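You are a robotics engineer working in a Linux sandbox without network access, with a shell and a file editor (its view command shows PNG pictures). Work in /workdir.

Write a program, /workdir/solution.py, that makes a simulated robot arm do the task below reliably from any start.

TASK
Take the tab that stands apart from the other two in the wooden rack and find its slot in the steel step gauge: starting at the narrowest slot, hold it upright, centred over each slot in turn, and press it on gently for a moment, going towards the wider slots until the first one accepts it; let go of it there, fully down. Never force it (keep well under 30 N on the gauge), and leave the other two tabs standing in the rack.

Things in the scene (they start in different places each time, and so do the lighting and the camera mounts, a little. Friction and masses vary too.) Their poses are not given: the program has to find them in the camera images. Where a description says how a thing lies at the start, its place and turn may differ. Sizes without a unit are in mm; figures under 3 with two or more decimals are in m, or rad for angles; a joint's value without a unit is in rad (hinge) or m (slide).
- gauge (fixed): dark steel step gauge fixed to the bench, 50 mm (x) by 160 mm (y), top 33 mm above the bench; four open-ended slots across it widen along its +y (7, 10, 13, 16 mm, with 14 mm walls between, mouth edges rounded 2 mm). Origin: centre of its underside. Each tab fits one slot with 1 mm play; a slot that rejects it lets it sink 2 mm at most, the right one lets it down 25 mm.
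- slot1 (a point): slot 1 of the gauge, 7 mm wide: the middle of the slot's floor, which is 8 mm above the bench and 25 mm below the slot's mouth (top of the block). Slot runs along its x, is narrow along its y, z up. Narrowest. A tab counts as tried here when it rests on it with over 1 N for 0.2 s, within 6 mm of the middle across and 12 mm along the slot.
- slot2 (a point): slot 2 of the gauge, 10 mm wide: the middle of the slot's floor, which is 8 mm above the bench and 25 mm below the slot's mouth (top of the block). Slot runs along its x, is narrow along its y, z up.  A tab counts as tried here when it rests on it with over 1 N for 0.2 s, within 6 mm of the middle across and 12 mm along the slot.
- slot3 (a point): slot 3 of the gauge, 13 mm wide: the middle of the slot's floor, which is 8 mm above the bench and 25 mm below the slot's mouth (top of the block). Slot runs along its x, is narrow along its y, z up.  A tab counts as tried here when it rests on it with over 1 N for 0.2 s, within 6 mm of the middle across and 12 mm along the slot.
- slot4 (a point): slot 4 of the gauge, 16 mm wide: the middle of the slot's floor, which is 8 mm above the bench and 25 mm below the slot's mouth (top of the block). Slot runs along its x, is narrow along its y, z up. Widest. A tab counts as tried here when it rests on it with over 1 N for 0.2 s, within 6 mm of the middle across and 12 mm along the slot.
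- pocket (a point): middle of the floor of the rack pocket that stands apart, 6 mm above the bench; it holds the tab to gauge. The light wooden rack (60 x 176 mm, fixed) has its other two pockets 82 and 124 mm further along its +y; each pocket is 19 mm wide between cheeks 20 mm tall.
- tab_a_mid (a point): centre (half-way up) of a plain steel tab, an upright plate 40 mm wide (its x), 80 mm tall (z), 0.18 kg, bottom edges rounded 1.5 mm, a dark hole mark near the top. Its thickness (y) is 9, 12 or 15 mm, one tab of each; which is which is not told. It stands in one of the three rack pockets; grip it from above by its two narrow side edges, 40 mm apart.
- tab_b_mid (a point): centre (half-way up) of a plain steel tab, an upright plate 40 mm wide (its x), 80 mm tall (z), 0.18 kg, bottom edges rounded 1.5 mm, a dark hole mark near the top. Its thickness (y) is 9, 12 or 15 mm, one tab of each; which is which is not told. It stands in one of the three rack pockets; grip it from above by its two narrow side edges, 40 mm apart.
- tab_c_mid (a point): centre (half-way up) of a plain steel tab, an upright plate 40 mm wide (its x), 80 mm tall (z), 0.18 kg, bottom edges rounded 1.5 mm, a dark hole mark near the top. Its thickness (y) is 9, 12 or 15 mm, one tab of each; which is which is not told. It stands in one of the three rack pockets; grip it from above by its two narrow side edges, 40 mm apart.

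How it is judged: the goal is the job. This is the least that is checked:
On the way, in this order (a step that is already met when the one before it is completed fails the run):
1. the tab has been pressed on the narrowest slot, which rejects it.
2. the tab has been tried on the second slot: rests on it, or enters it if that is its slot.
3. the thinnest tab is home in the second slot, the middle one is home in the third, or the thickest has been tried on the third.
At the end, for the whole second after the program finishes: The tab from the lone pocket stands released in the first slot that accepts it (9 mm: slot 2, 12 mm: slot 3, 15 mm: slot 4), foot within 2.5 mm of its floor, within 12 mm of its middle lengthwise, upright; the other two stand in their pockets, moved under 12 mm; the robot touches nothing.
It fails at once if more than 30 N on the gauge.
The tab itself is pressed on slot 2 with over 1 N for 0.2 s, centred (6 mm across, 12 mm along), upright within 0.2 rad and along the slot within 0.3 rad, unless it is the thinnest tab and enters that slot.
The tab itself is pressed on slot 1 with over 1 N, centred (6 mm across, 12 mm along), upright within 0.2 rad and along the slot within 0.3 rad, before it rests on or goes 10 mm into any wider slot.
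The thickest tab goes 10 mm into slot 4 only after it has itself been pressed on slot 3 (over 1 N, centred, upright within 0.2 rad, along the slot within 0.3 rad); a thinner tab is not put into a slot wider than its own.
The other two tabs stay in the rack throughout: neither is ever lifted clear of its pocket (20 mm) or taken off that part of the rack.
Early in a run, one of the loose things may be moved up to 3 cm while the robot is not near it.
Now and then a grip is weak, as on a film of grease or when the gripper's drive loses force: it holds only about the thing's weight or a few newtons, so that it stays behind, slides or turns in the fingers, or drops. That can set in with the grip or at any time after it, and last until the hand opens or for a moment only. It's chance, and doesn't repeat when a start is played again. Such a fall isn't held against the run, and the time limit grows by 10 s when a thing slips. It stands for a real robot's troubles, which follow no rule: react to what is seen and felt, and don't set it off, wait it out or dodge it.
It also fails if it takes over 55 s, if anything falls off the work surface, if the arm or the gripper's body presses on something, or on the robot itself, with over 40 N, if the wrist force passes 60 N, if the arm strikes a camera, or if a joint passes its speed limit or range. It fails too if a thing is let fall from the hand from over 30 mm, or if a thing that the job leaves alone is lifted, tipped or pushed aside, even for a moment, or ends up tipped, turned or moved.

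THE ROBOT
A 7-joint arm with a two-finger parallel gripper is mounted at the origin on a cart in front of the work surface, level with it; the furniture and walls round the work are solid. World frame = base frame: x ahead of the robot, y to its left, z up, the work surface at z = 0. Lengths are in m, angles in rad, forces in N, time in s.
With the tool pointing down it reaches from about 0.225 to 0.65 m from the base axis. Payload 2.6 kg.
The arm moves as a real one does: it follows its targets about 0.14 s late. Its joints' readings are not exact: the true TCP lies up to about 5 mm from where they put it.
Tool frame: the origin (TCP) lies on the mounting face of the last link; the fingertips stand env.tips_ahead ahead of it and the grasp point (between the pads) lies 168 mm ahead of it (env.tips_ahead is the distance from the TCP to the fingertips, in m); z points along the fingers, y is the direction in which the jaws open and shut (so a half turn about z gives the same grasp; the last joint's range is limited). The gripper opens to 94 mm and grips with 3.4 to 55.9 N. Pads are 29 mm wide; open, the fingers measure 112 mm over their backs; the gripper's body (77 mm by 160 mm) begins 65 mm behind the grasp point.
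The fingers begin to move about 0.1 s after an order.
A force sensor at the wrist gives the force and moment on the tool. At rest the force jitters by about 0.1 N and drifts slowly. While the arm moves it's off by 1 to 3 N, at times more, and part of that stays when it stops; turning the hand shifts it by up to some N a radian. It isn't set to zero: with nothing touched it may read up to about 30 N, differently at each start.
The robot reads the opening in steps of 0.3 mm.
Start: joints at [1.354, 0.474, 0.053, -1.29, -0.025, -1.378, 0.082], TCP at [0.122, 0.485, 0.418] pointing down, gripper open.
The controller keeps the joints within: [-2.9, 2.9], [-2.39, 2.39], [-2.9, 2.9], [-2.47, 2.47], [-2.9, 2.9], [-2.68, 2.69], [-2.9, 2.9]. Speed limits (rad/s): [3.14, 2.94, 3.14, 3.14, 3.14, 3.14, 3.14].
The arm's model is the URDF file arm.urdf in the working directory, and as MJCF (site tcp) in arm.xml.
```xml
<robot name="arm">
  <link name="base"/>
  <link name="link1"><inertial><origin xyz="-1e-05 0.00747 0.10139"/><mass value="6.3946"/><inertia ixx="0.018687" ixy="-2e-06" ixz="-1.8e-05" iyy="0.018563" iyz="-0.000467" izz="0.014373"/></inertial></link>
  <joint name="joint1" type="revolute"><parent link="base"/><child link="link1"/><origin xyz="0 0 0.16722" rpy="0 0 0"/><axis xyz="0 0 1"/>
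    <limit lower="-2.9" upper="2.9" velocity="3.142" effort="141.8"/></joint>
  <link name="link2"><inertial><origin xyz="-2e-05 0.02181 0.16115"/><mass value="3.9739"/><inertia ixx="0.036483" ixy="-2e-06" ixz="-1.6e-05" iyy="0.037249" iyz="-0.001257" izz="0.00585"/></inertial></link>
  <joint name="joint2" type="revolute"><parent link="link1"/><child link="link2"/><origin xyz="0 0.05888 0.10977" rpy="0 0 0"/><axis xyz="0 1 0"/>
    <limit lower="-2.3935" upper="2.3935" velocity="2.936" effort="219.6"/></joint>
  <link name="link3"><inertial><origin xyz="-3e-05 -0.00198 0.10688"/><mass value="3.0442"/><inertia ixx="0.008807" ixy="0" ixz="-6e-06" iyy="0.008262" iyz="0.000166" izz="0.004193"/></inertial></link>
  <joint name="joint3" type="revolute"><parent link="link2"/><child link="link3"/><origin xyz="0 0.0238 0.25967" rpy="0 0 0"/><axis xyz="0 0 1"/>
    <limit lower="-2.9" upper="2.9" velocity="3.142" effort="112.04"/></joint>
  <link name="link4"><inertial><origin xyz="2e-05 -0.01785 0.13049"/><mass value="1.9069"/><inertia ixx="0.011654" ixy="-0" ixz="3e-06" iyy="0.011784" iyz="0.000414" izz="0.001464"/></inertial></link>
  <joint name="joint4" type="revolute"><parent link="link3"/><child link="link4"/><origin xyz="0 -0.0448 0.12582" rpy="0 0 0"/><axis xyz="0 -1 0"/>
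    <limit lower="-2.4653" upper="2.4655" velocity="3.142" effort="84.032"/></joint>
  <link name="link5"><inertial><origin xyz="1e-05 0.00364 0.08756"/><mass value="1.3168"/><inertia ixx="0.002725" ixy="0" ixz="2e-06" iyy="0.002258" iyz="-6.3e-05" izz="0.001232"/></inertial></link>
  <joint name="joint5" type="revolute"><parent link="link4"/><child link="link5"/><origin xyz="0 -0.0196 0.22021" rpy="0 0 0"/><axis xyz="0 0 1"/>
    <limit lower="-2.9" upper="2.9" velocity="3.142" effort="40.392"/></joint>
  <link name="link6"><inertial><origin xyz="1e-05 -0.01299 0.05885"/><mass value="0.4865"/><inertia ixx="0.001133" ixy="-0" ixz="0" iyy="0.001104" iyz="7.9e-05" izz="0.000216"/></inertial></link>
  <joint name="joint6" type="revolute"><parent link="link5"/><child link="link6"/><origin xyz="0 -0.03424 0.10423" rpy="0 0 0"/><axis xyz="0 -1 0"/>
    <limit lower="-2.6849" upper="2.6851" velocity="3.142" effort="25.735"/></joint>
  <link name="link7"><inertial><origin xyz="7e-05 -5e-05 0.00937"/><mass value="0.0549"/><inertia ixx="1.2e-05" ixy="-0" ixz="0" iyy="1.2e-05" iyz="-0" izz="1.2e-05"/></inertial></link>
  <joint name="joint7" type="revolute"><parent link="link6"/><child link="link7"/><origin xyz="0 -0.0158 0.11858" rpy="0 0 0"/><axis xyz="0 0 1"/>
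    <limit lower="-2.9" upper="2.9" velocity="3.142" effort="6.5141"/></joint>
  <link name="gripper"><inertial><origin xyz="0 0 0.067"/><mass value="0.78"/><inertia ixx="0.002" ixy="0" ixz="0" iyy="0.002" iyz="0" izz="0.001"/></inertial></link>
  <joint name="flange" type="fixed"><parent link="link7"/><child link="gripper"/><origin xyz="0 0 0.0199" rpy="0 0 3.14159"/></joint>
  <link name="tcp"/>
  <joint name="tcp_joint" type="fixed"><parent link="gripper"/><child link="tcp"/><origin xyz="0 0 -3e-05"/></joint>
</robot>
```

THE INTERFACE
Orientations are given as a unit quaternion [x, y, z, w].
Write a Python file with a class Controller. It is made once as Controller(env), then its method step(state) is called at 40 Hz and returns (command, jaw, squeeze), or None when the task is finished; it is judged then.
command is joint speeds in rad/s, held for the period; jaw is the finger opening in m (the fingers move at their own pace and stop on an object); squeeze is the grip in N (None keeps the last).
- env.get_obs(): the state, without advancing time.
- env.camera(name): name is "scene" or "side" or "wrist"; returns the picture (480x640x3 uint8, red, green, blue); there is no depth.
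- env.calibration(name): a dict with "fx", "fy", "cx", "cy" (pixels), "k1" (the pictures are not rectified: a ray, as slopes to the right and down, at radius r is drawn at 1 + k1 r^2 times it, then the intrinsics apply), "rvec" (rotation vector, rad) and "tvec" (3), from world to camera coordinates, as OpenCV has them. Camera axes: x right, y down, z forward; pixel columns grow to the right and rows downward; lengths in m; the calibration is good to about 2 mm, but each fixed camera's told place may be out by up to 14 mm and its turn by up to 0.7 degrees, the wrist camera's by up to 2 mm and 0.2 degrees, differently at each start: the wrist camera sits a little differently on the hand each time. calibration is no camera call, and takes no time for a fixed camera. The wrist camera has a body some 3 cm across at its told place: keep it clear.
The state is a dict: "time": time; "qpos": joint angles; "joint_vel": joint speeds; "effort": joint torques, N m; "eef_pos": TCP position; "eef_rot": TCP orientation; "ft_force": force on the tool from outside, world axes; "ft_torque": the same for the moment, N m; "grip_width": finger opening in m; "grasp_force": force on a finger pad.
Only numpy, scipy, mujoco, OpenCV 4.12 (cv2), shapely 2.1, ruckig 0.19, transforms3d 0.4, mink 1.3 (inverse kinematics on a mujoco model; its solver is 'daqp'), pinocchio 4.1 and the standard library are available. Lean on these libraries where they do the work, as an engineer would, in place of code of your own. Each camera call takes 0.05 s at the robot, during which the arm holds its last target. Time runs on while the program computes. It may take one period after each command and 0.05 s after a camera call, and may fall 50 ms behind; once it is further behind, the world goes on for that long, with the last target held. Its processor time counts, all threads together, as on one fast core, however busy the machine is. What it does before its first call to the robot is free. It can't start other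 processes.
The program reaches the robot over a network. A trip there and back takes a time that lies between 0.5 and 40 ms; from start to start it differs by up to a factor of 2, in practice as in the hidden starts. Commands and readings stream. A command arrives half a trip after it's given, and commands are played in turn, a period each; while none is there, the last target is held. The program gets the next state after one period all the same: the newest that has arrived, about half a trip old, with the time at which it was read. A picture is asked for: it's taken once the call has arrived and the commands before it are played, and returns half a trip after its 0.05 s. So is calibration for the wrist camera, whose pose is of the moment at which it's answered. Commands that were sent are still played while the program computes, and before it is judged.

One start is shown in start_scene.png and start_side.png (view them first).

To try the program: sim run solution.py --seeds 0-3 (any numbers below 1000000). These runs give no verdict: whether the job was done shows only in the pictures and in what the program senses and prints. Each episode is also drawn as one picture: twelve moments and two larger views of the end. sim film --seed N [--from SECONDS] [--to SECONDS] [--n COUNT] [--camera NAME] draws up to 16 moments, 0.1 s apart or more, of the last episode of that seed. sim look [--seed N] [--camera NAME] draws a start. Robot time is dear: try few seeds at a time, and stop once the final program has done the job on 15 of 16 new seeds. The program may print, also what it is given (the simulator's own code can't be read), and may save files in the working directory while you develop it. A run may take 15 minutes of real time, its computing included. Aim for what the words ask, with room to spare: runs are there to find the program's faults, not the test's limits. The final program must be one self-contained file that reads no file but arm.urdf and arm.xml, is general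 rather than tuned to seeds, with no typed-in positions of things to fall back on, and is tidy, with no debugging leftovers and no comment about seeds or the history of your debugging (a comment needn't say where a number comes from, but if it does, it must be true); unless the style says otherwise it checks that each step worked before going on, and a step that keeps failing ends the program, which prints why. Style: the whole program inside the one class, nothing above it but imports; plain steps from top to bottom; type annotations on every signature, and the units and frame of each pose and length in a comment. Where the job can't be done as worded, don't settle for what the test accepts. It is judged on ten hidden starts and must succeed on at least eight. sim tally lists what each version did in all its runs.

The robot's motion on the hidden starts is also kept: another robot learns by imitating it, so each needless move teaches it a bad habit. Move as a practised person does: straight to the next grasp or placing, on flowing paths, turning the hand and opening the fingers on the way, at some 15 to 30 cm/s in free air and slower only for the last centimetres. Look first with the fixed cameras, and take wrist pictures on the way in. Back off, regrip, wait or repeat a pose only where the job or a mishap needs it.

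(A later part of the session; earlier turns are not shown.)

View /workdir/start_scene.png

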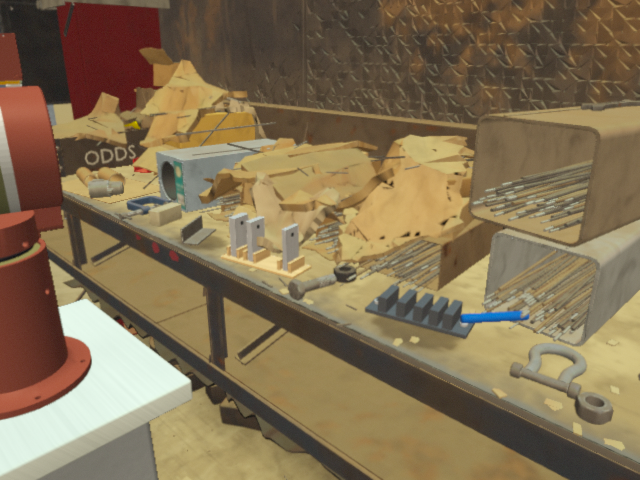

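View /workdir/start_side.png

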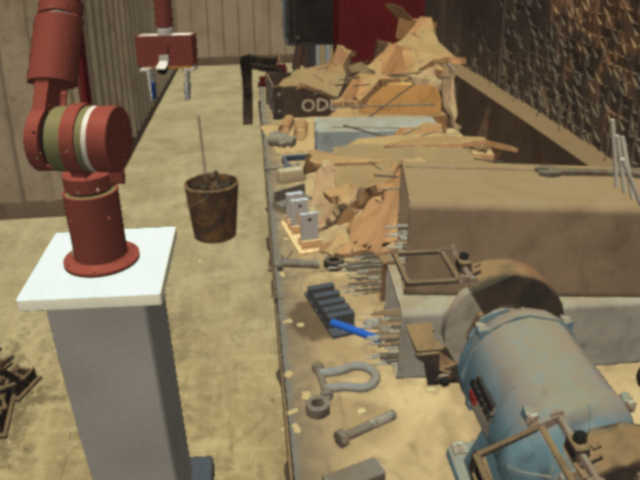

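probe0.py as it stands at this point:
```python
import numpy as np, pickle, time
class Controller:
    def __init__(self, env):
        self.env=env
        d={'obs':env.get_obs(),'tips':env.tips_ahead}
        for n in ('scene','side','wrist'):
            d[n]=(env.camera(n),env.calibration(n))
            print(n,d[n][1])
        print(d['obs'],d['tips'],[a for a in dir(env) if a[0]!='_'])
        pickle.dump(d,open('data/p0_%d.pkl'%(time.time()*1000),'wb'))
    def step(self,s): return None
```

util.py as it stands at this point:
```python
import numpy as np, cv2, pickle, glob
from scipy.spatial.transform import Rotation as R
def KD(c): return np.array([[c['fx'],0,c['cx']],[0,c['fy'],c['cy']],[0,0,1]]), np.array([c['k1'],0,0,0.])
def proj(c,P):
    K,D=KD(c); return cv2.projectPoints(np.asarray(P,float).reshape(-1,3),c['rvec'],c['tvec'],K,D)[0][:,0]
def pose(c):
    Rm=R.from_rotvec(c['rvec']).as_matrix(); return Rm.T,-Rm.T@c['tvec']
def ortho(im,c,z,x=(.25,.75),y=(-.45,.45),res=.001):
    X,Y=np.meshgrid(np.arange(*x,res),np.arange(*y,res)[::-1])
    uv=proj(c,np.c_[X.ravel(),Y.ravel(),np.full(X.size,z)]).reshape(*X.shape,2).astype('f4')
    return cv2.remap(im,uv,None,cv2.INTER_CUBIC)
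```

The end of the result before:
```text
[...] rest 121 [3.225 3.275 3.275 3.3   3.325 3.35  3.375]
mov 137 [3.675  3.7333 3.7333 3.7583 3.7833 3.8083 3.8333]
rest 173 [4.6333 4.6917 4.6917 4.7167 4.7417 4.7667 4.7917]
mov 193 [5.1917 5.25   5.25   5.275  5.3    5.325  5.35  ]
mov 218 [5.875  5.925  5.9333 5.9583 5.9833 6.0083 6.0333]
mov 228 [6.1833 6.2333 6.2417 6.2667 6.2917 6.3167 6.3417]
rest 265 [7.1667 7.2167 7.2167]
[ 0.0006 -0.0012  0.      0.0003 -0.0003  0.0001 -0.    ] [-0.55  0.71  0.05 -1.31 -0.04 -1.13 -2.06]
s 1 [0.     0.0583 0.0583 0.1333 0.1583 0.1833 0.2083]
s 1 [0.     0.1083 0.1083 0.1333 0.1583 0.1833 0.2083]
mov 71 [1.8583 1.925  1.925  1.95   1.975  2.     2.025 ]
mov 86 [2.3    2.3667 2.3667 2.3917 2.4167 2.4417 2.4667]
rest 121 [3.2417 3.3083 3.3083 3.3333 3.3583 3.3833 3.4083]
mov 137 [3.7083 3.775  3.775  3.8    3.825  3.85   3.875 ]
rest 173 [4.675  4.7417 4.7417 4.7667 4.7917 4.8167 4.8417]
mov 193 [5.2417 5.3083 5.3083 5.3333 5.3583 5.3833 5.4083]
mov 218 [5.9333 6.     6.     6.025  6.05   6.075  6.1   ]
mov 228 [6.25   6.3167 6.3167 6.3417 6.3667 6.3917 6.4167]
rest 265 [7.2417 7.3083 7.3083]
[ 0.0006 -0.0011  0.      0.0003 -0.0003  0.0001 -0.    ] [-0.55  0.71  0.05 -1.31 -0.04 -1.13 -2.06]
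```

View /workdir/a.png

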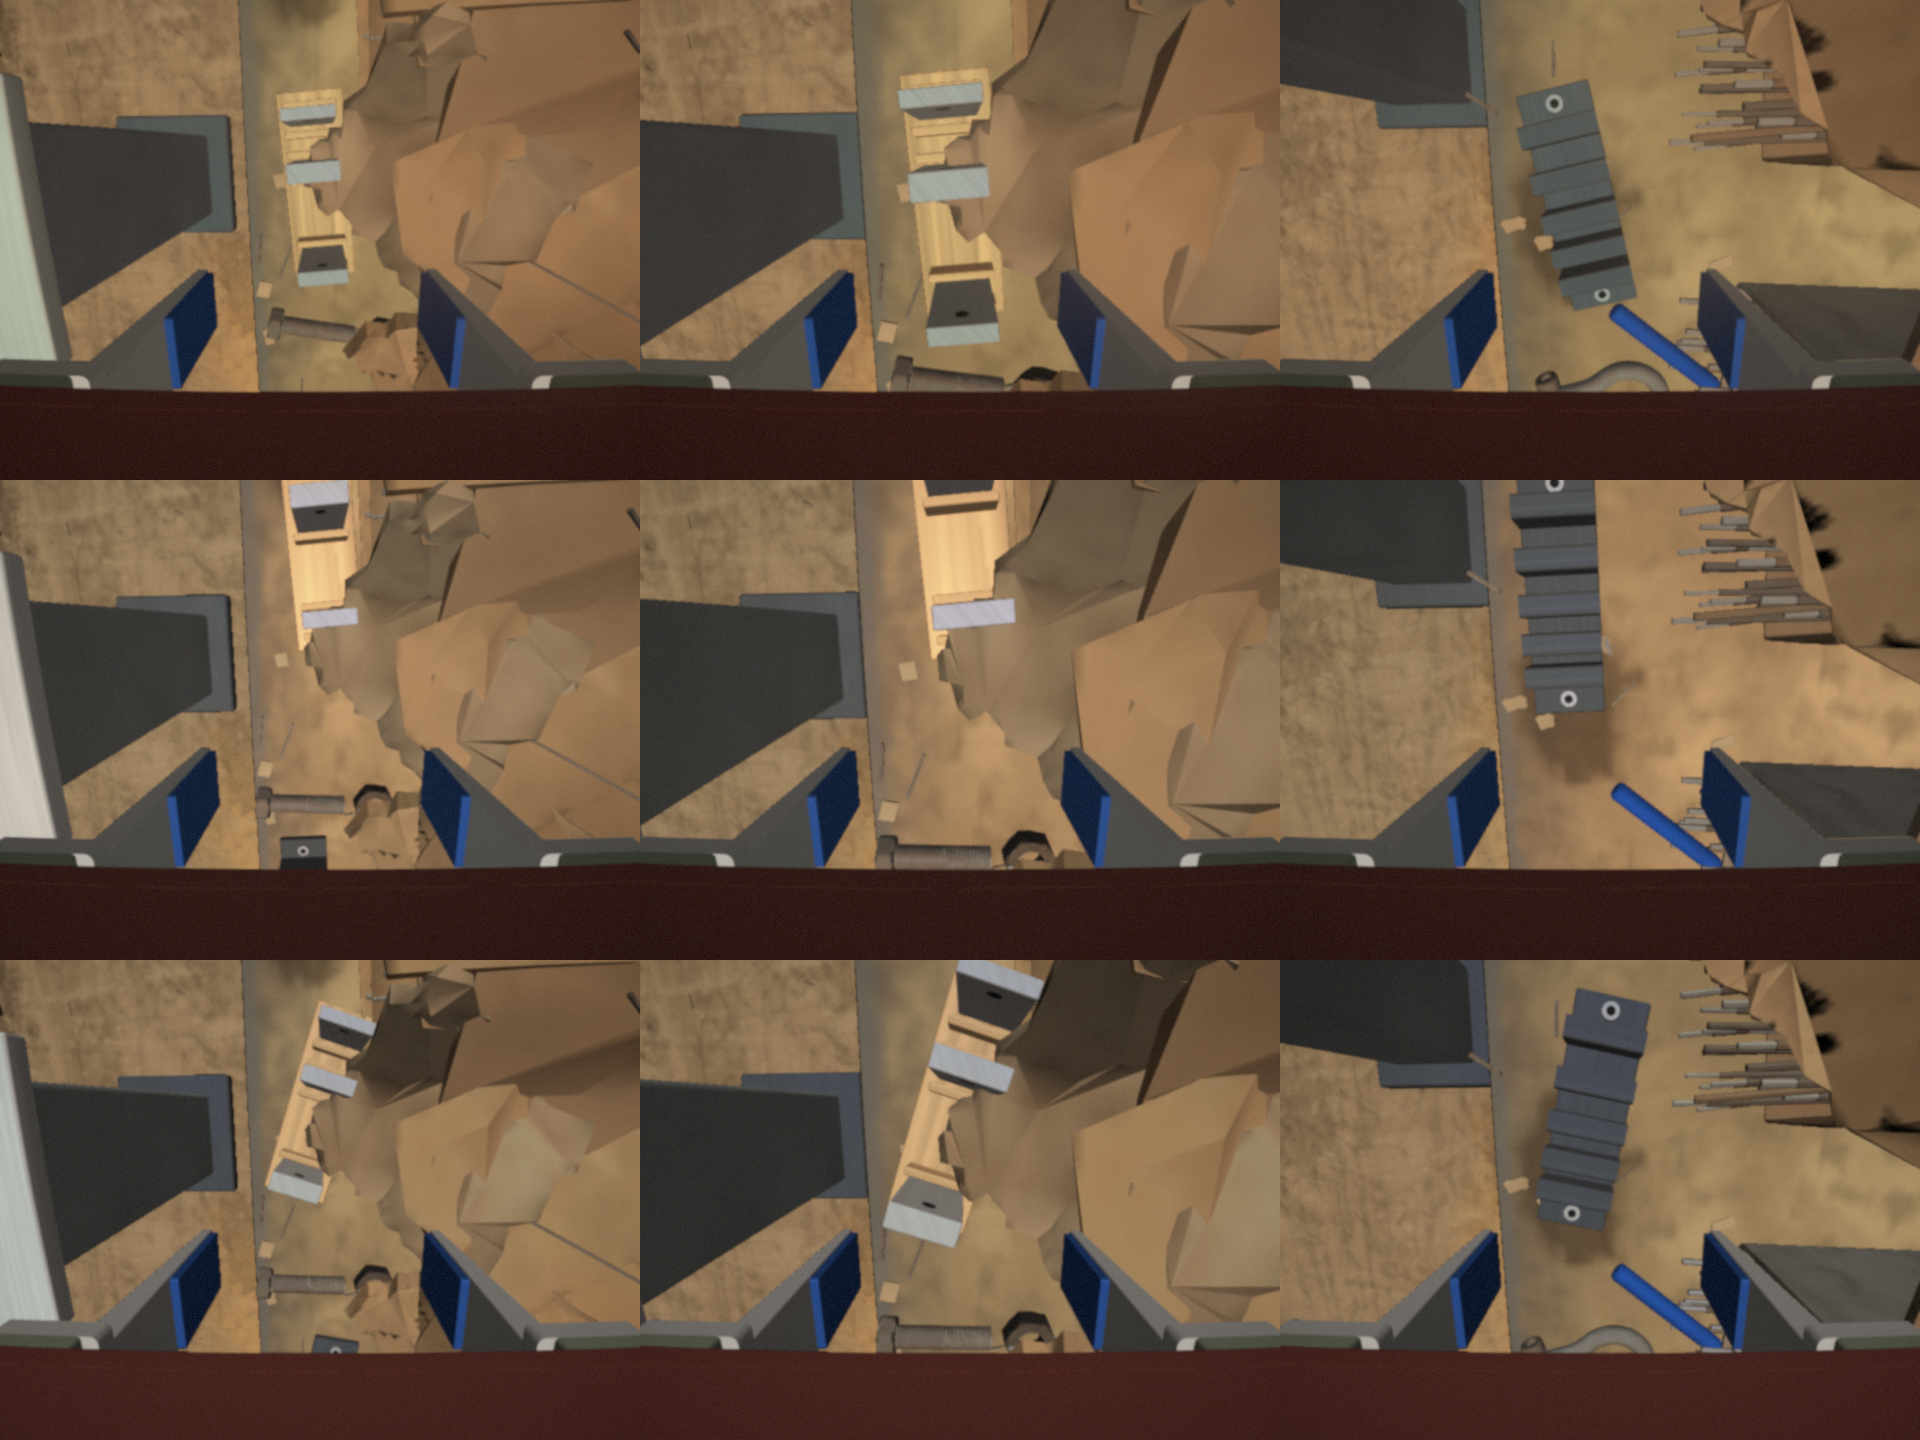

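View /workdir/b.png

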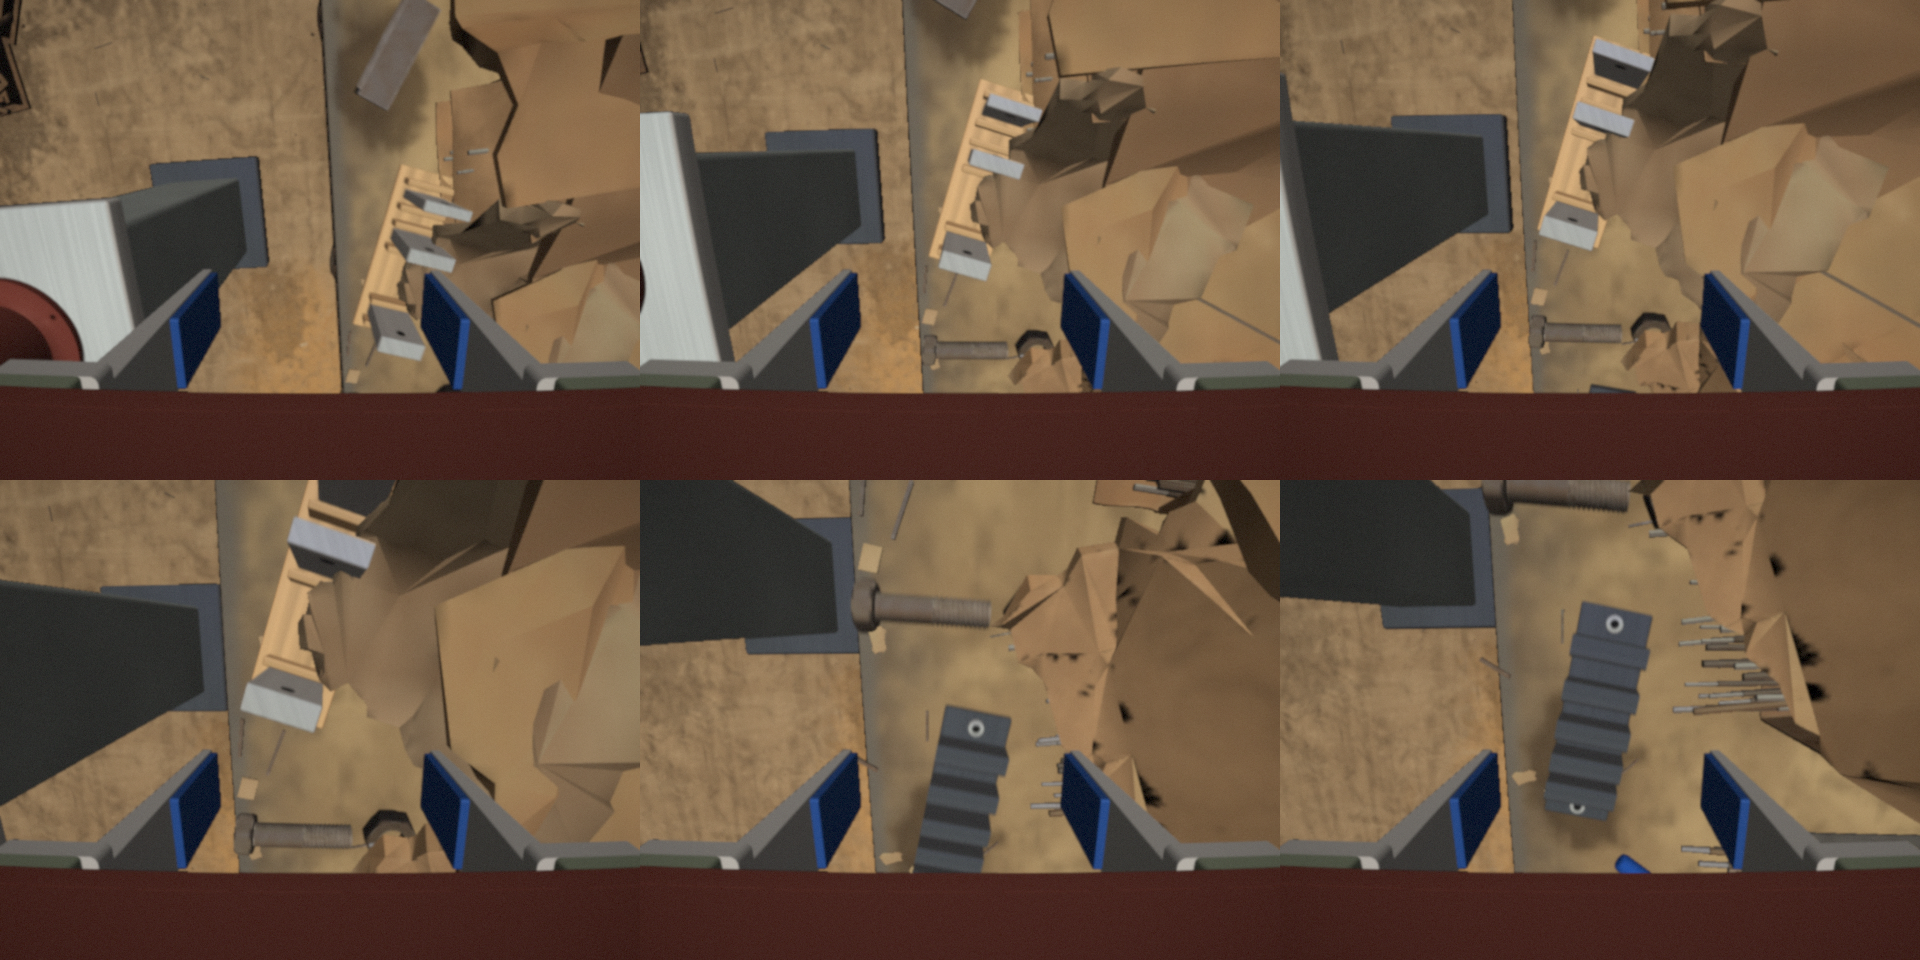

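```bash
cd /workdir; sed -i 's/^ *print.*//' probe0.py; sim run probe0.py --seeds 4-15 | tail -1
cat > v2.py <<'E'
from util import *
ims=[]
for f in sorted(glob.glob('data/p0*'))[2:]:
    d=pickle.load(open(f,'rb'))
    ims.append(cv2.resize(np.hstack([d['scene'][0][170:360,190:500],d['side'][0][170:360,260:380]]),None,fx=1.5,fy=1.5,interpolation=cv2.INTER_CUBIC))
cv2.imwrite('a.png',np.vstack([np.hstack(ims[i:i+3]) for i in range(0,12,3)])[...,::-1])
ims=[]
for f in sorted(glob.glob('data/p1*')):
    log,pics=pickle.load(open(f,'rb'))
    ims.append(cv2.resize(cv2.convertScaleAbs(pics[-1]['im'][0:320,220:380],alpha=1.7),None,fx=4,fy=4,interpolation=cv2.INTER_CUBIC))
cv2.imwrite('b.png',np.hstack(ims)[...,::-1])
log,pics=pickle.load(open(f,'rb'))
import mujoco
m=mujoco.MjModel.from_xml_path('arm.xml'); d=mujoco.MjData(m)
for p in pics[2:]:
    Rc,pc=pose(p['cal'])
    for o in (p['o1'],p['o2']):
        Rt=R.from_quat(o['eef_rot']).as_matrix(); print(p['tag'],(Rt.T@(pc-o['eef_pos'])*1000).round(2),end=' ')
    print(R.from_matrix(Rt.T@Rc).as_rotvec().round(4))
for s,q in log[::6]: print(round(s['time'],2),s['ft_force'].round(2),s['ft_torque'].round(3),(s['qpos']-q).round(3))
E
python3 v2.py
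```

View /workdir/a.png

View /workdir/b.png

```text
12 run
mov [66.89  1.02 19.19] mov [66.89  1.02 19.19] [-0.1928 -0.1913  1.5629]
mov [66.89  1.02 19.19] mov [66.89  1.02 19.19] [-0.1928 -0.1913  1.5629]
rest [66.89  1.02 19.19] rest [66.89  1.02 19.19] [-0.1928 -0.1913  1.5629]
mov [66.89  1.02 19.19] mov [66.89  1.02 19.19] [-0.1928 -0.1913  1.5629]
rest [66.89  1.02 19.19] rest [66.89  1.02 19.19] [-0.1928 -0.1913  1.5629]
mov [66.89  1.02 19.19] mov [66.89  1.02 19.19] [-0.1928 -0.1913  1.5629]
mov [66.89  1.02 19.19] mov [66.89  1.02 19.19] [-0.1928 -0.1913  1.5629]
mov [66.89  1.02 19.19] mov [66.89  1.02 19.19] [-0.1928 -0.1913  1.5629]
rest [66.89  1.02 19.19] rest [66.89  1.02 19.19] [-0.1928 -0.1913  1.5629]
0.0 [ -0.68  -6.38 -25.17] [ 0.185  0.359 -0.097] [0. 0. 0. 0. 0. 0. 0.]
0.26 [ -0.64  -6.42 -25.19] [ 0.187  0.358 -0.099] [ 0.002  0.002 -0.     0.004  0.    -0.003  0.002]
0.41 [ -1.29  -5.83 -25.64] [ 0.205  0.381 -0.095] [ 0.012  0.012  0.     0.023 -0.    -0.009  0.013]
0.56 [ -0.56  -5.23 -24.73] [ 0.202  0.378 -0.099] [ 0.027  0.025  0.     0.045 -0.002 -0.017  0.029]
0.71 [ -0.14  -5.6  -23.68] [ 0.197  0.372 -0.096] [ 0.044  0.039  0.     0.066 -0.004 -0.025  0.052]
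0.86 [  0.68  -6.35 -24.81] [ 0.203  0.374 -0.095] [ 0.068  0.05   0.     0.083 -0.006 -0.03   0.079]
1.01 [ -0.97  -5.57 -23.78] [ 0.185  0.38  -0.103] [ 0.095  0.053  0.     0.087 -0.006 -0.031  0.11 ]
1.16 [ -2.03  -7.17 -24.41] [ 0.169  0.38  -0.094] [ 0.123  0.046 -0.     0.078 -0.006 -0.028  0.141]
1.31 [ -0.79  -8.37 -26.3 ] [ 0.168  0.368 -0.093] [ 0.147  0.03  -0.     0.056 -0.005 -0.023  0.167]
1.46 [  0.31  -5.34 -28.24] [ 0.142  0.37  -0.089] [ 0.16   0.006 -0.     0.026 -0.004 -0.016  0.181]
1.61 [  0.34  -6.39 -25.64] [ 0.124  0.381 -0.094] [ 0.156 -0.019 -0.    -0.004 -0.003 -0.01   0.178]
1.76 [  0.47  -8.98 -25.96] [ 0.096  0.386 -0.093] [ 0.137 -0.044 -0.    -0.036 -0.001 -0.003  0.158]
1.98 [ -0.87  -6.66 -26.65] [ 0.008  0.301 -0.101] [ 0.063 -0.034 -0.    -0.036  0.001  0.003  0.081]
2.12 [ -1.39  -5.53 -25.76] [ 0.119  0.399 -0.099] [ 0.073 -0.047 -0.    -0.053  0.004  0.011  0.086]
2.27 [  0.72  -7.09 -25.17] [ 0.071  0.358 -0.092] [ 0.05  -0.04  -0.    -0.045  0.005  0.013  0.061]
2.49 [ -1.1   -6.47 -25.75] [ 0.1    0.396 -0.096] [ 0.02  -0.02  -0.    -0.024  0.003  0.008  0.026]
2.64 [ -0.38  -7.2  -25.5 ] [ 0.082  0.363 -0.103] [ 0.01  -0.011 -0.    -0.011  0.002  0.004  0.012]
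2.79 [ -0.25  -6.52 -25.76] [ 0.082  0.374 -0.095] [ 0.002 -0.003 -0.    -0.002  0.001  0.001  0.002]
2.94 [ -0.61  -6.33 -25.37] [ 0.093  0.386 -0.094] [ 0.001 -0.002 -0.    -0.001  0.     0.     0.   ]
3.09 [ -0.43  -6.41 -25.35] [ 0.094  0.379 -0.099] [ 0.    -0.002 -0.     0.     0.     0.    -0.   ]
3.24 [ -0.42  -6.75 -25.22] [ 0.096  0.382 -0.103] [ 0.    -0.001 -0.     0.     0.     0.    -0.   ]
3.46 [ -0.26  -6.55 -25.04] [ 0.095  0.377 -0.101] [ 0.    -0.004 -0.     0.009  0.    -0.012 -0.   ]
3.61 [ -0.32  -6.87 -23.77] [ 0.091  0.341 -0.096] [ 0.    -0.02  -0.     0.042  0.001 -0.054 -0.002]
3.83 [ -0.85  -6.03 -25.39] [ 0.096  0.382 -0.096] [-0.    -0.022 -0.     0.034  0.002 -0.053 -0.004]
3.98 [ -0.12  -5.52 -24.9 ] [ 0.098  0.36  -0.1  ] [-0.    -0.032 -0.     0.039  0.003 -0.065 -0.005]
4.12 [ -1.78  -6.91 -25.35] [ 0.094  0.373 -0.102] [-0.    -0.014  0.     0.018  0.001 -0.03  -0.004]
4.28 [ -0.3   -6.3  -25.15] [ 0.09   0.379 -0.097] [-0.     0.     0.     0.005  0.    -0.006 -0.002]
4.42 [ -0.24  -6.4  -24.81] [ 0.087  0.376 -0.103] [-0.     0.     0.     0.003 -0.    -0.001 -0.001]
4.58 [ -0.05  -6.04 -24.57] [ 0.091  0.374 -0.089] [-0.     0.    -0.     0.002 -0.    -0.001 -0.   ]
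4.79 [  0.04  -6.2  -24.71] [ 0.088  0.378 -0.093] [-0.     0.    -0.     0.001 -0.    -0.    -0.   ]
4.94 [  0.07  -6.14 -24.76] [ 0.11   0.379 -0.097] [ 0.008  0.     0.     0.001 -0.    -0.     0.008]
5.09 [ -0.09  -6.52 -26.4 ] [ 0.126  0.385 -0.101] [ 0.028  0.     0.     0.    -0.     0.     0.028]
5.24 [ -0.38  -5.62 -25.59] [ 0.131  0.374 -0.094] [ 0.053 -0.003  0.    -0.005  0.     0.002  0.052]
5.46 [ -1.61  -6.27 -25.67] [ 0.166  0.392 -0.101] [ 0.07  -0.013  0.    -0.021  0.001  0.009  0.069]
5.61 [ -1.58  -4.66 -24.24] [ 0.124  0.384 -0.093] [ 0.093 -0.025  0.    -0.04   0.001  0.018  0.09 ]
5.76 [  0.83  -8.08 -24.26] [ 0.097  0.37  -0.098] [ 0.096 -0.037  0.    -0.06   0.001  0.027  0.096]
5.91 [ -0.08  -9.51 -24.16] [ 0.087  0.379 -0.097] [ 0.087 -0.045  0.    -0.077  0.001  0.035  0.088]
6.12 [ -0.63  -6.01 -24.92] [ 0.129  0.374 -0.104] [ 0.054 -0.038  0.    -0.069  0.001  0.033  0.059]
6.34 [ -0.73  -5.83 -25.43] [-0.001  0.374 -0.099] [ 0.024 -0.024 -0.    -0.041  0.     0.021  0.028]
6.49 [ -0.48  -6.2  -25.06] [ 0.111  0.399 -0.098] [ 0.023 -0.024  0.    -0.044  0.001  0.02   0.025]
6.64 [ -1.53  -7.14 -25.93] [ 0.068  0.361 -0.091] [ 0.01  -0.011  0.    -0.018  0.001  0.01   0.011]
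6.79 [  0.15  -6.39 -25.5 ] [ 0.076  0.382 -0.092] [ 0.001 -0.002  0.    -0.003 -0.     0.002  0.002]
6.94 [ -0.26  -6.29 -25.12] [ 0.085  0.381 -0.095] [ 0.001 -0.001  0.    -0.001 -0.     0.001  0.   ]
7.09 [ -0.45  -6.46 -25.18] [ 0.096  0.375 -0.105] [ 0.001 -0.001  0.    -0.    -0.     0.    -0.   ]
7.24 [ -0.55  -6.49 -25.03] [ 0.085  0.375 -0.096] [ 0.001 -0.001  0.     0.    -0.     0.    -0.   ]
```

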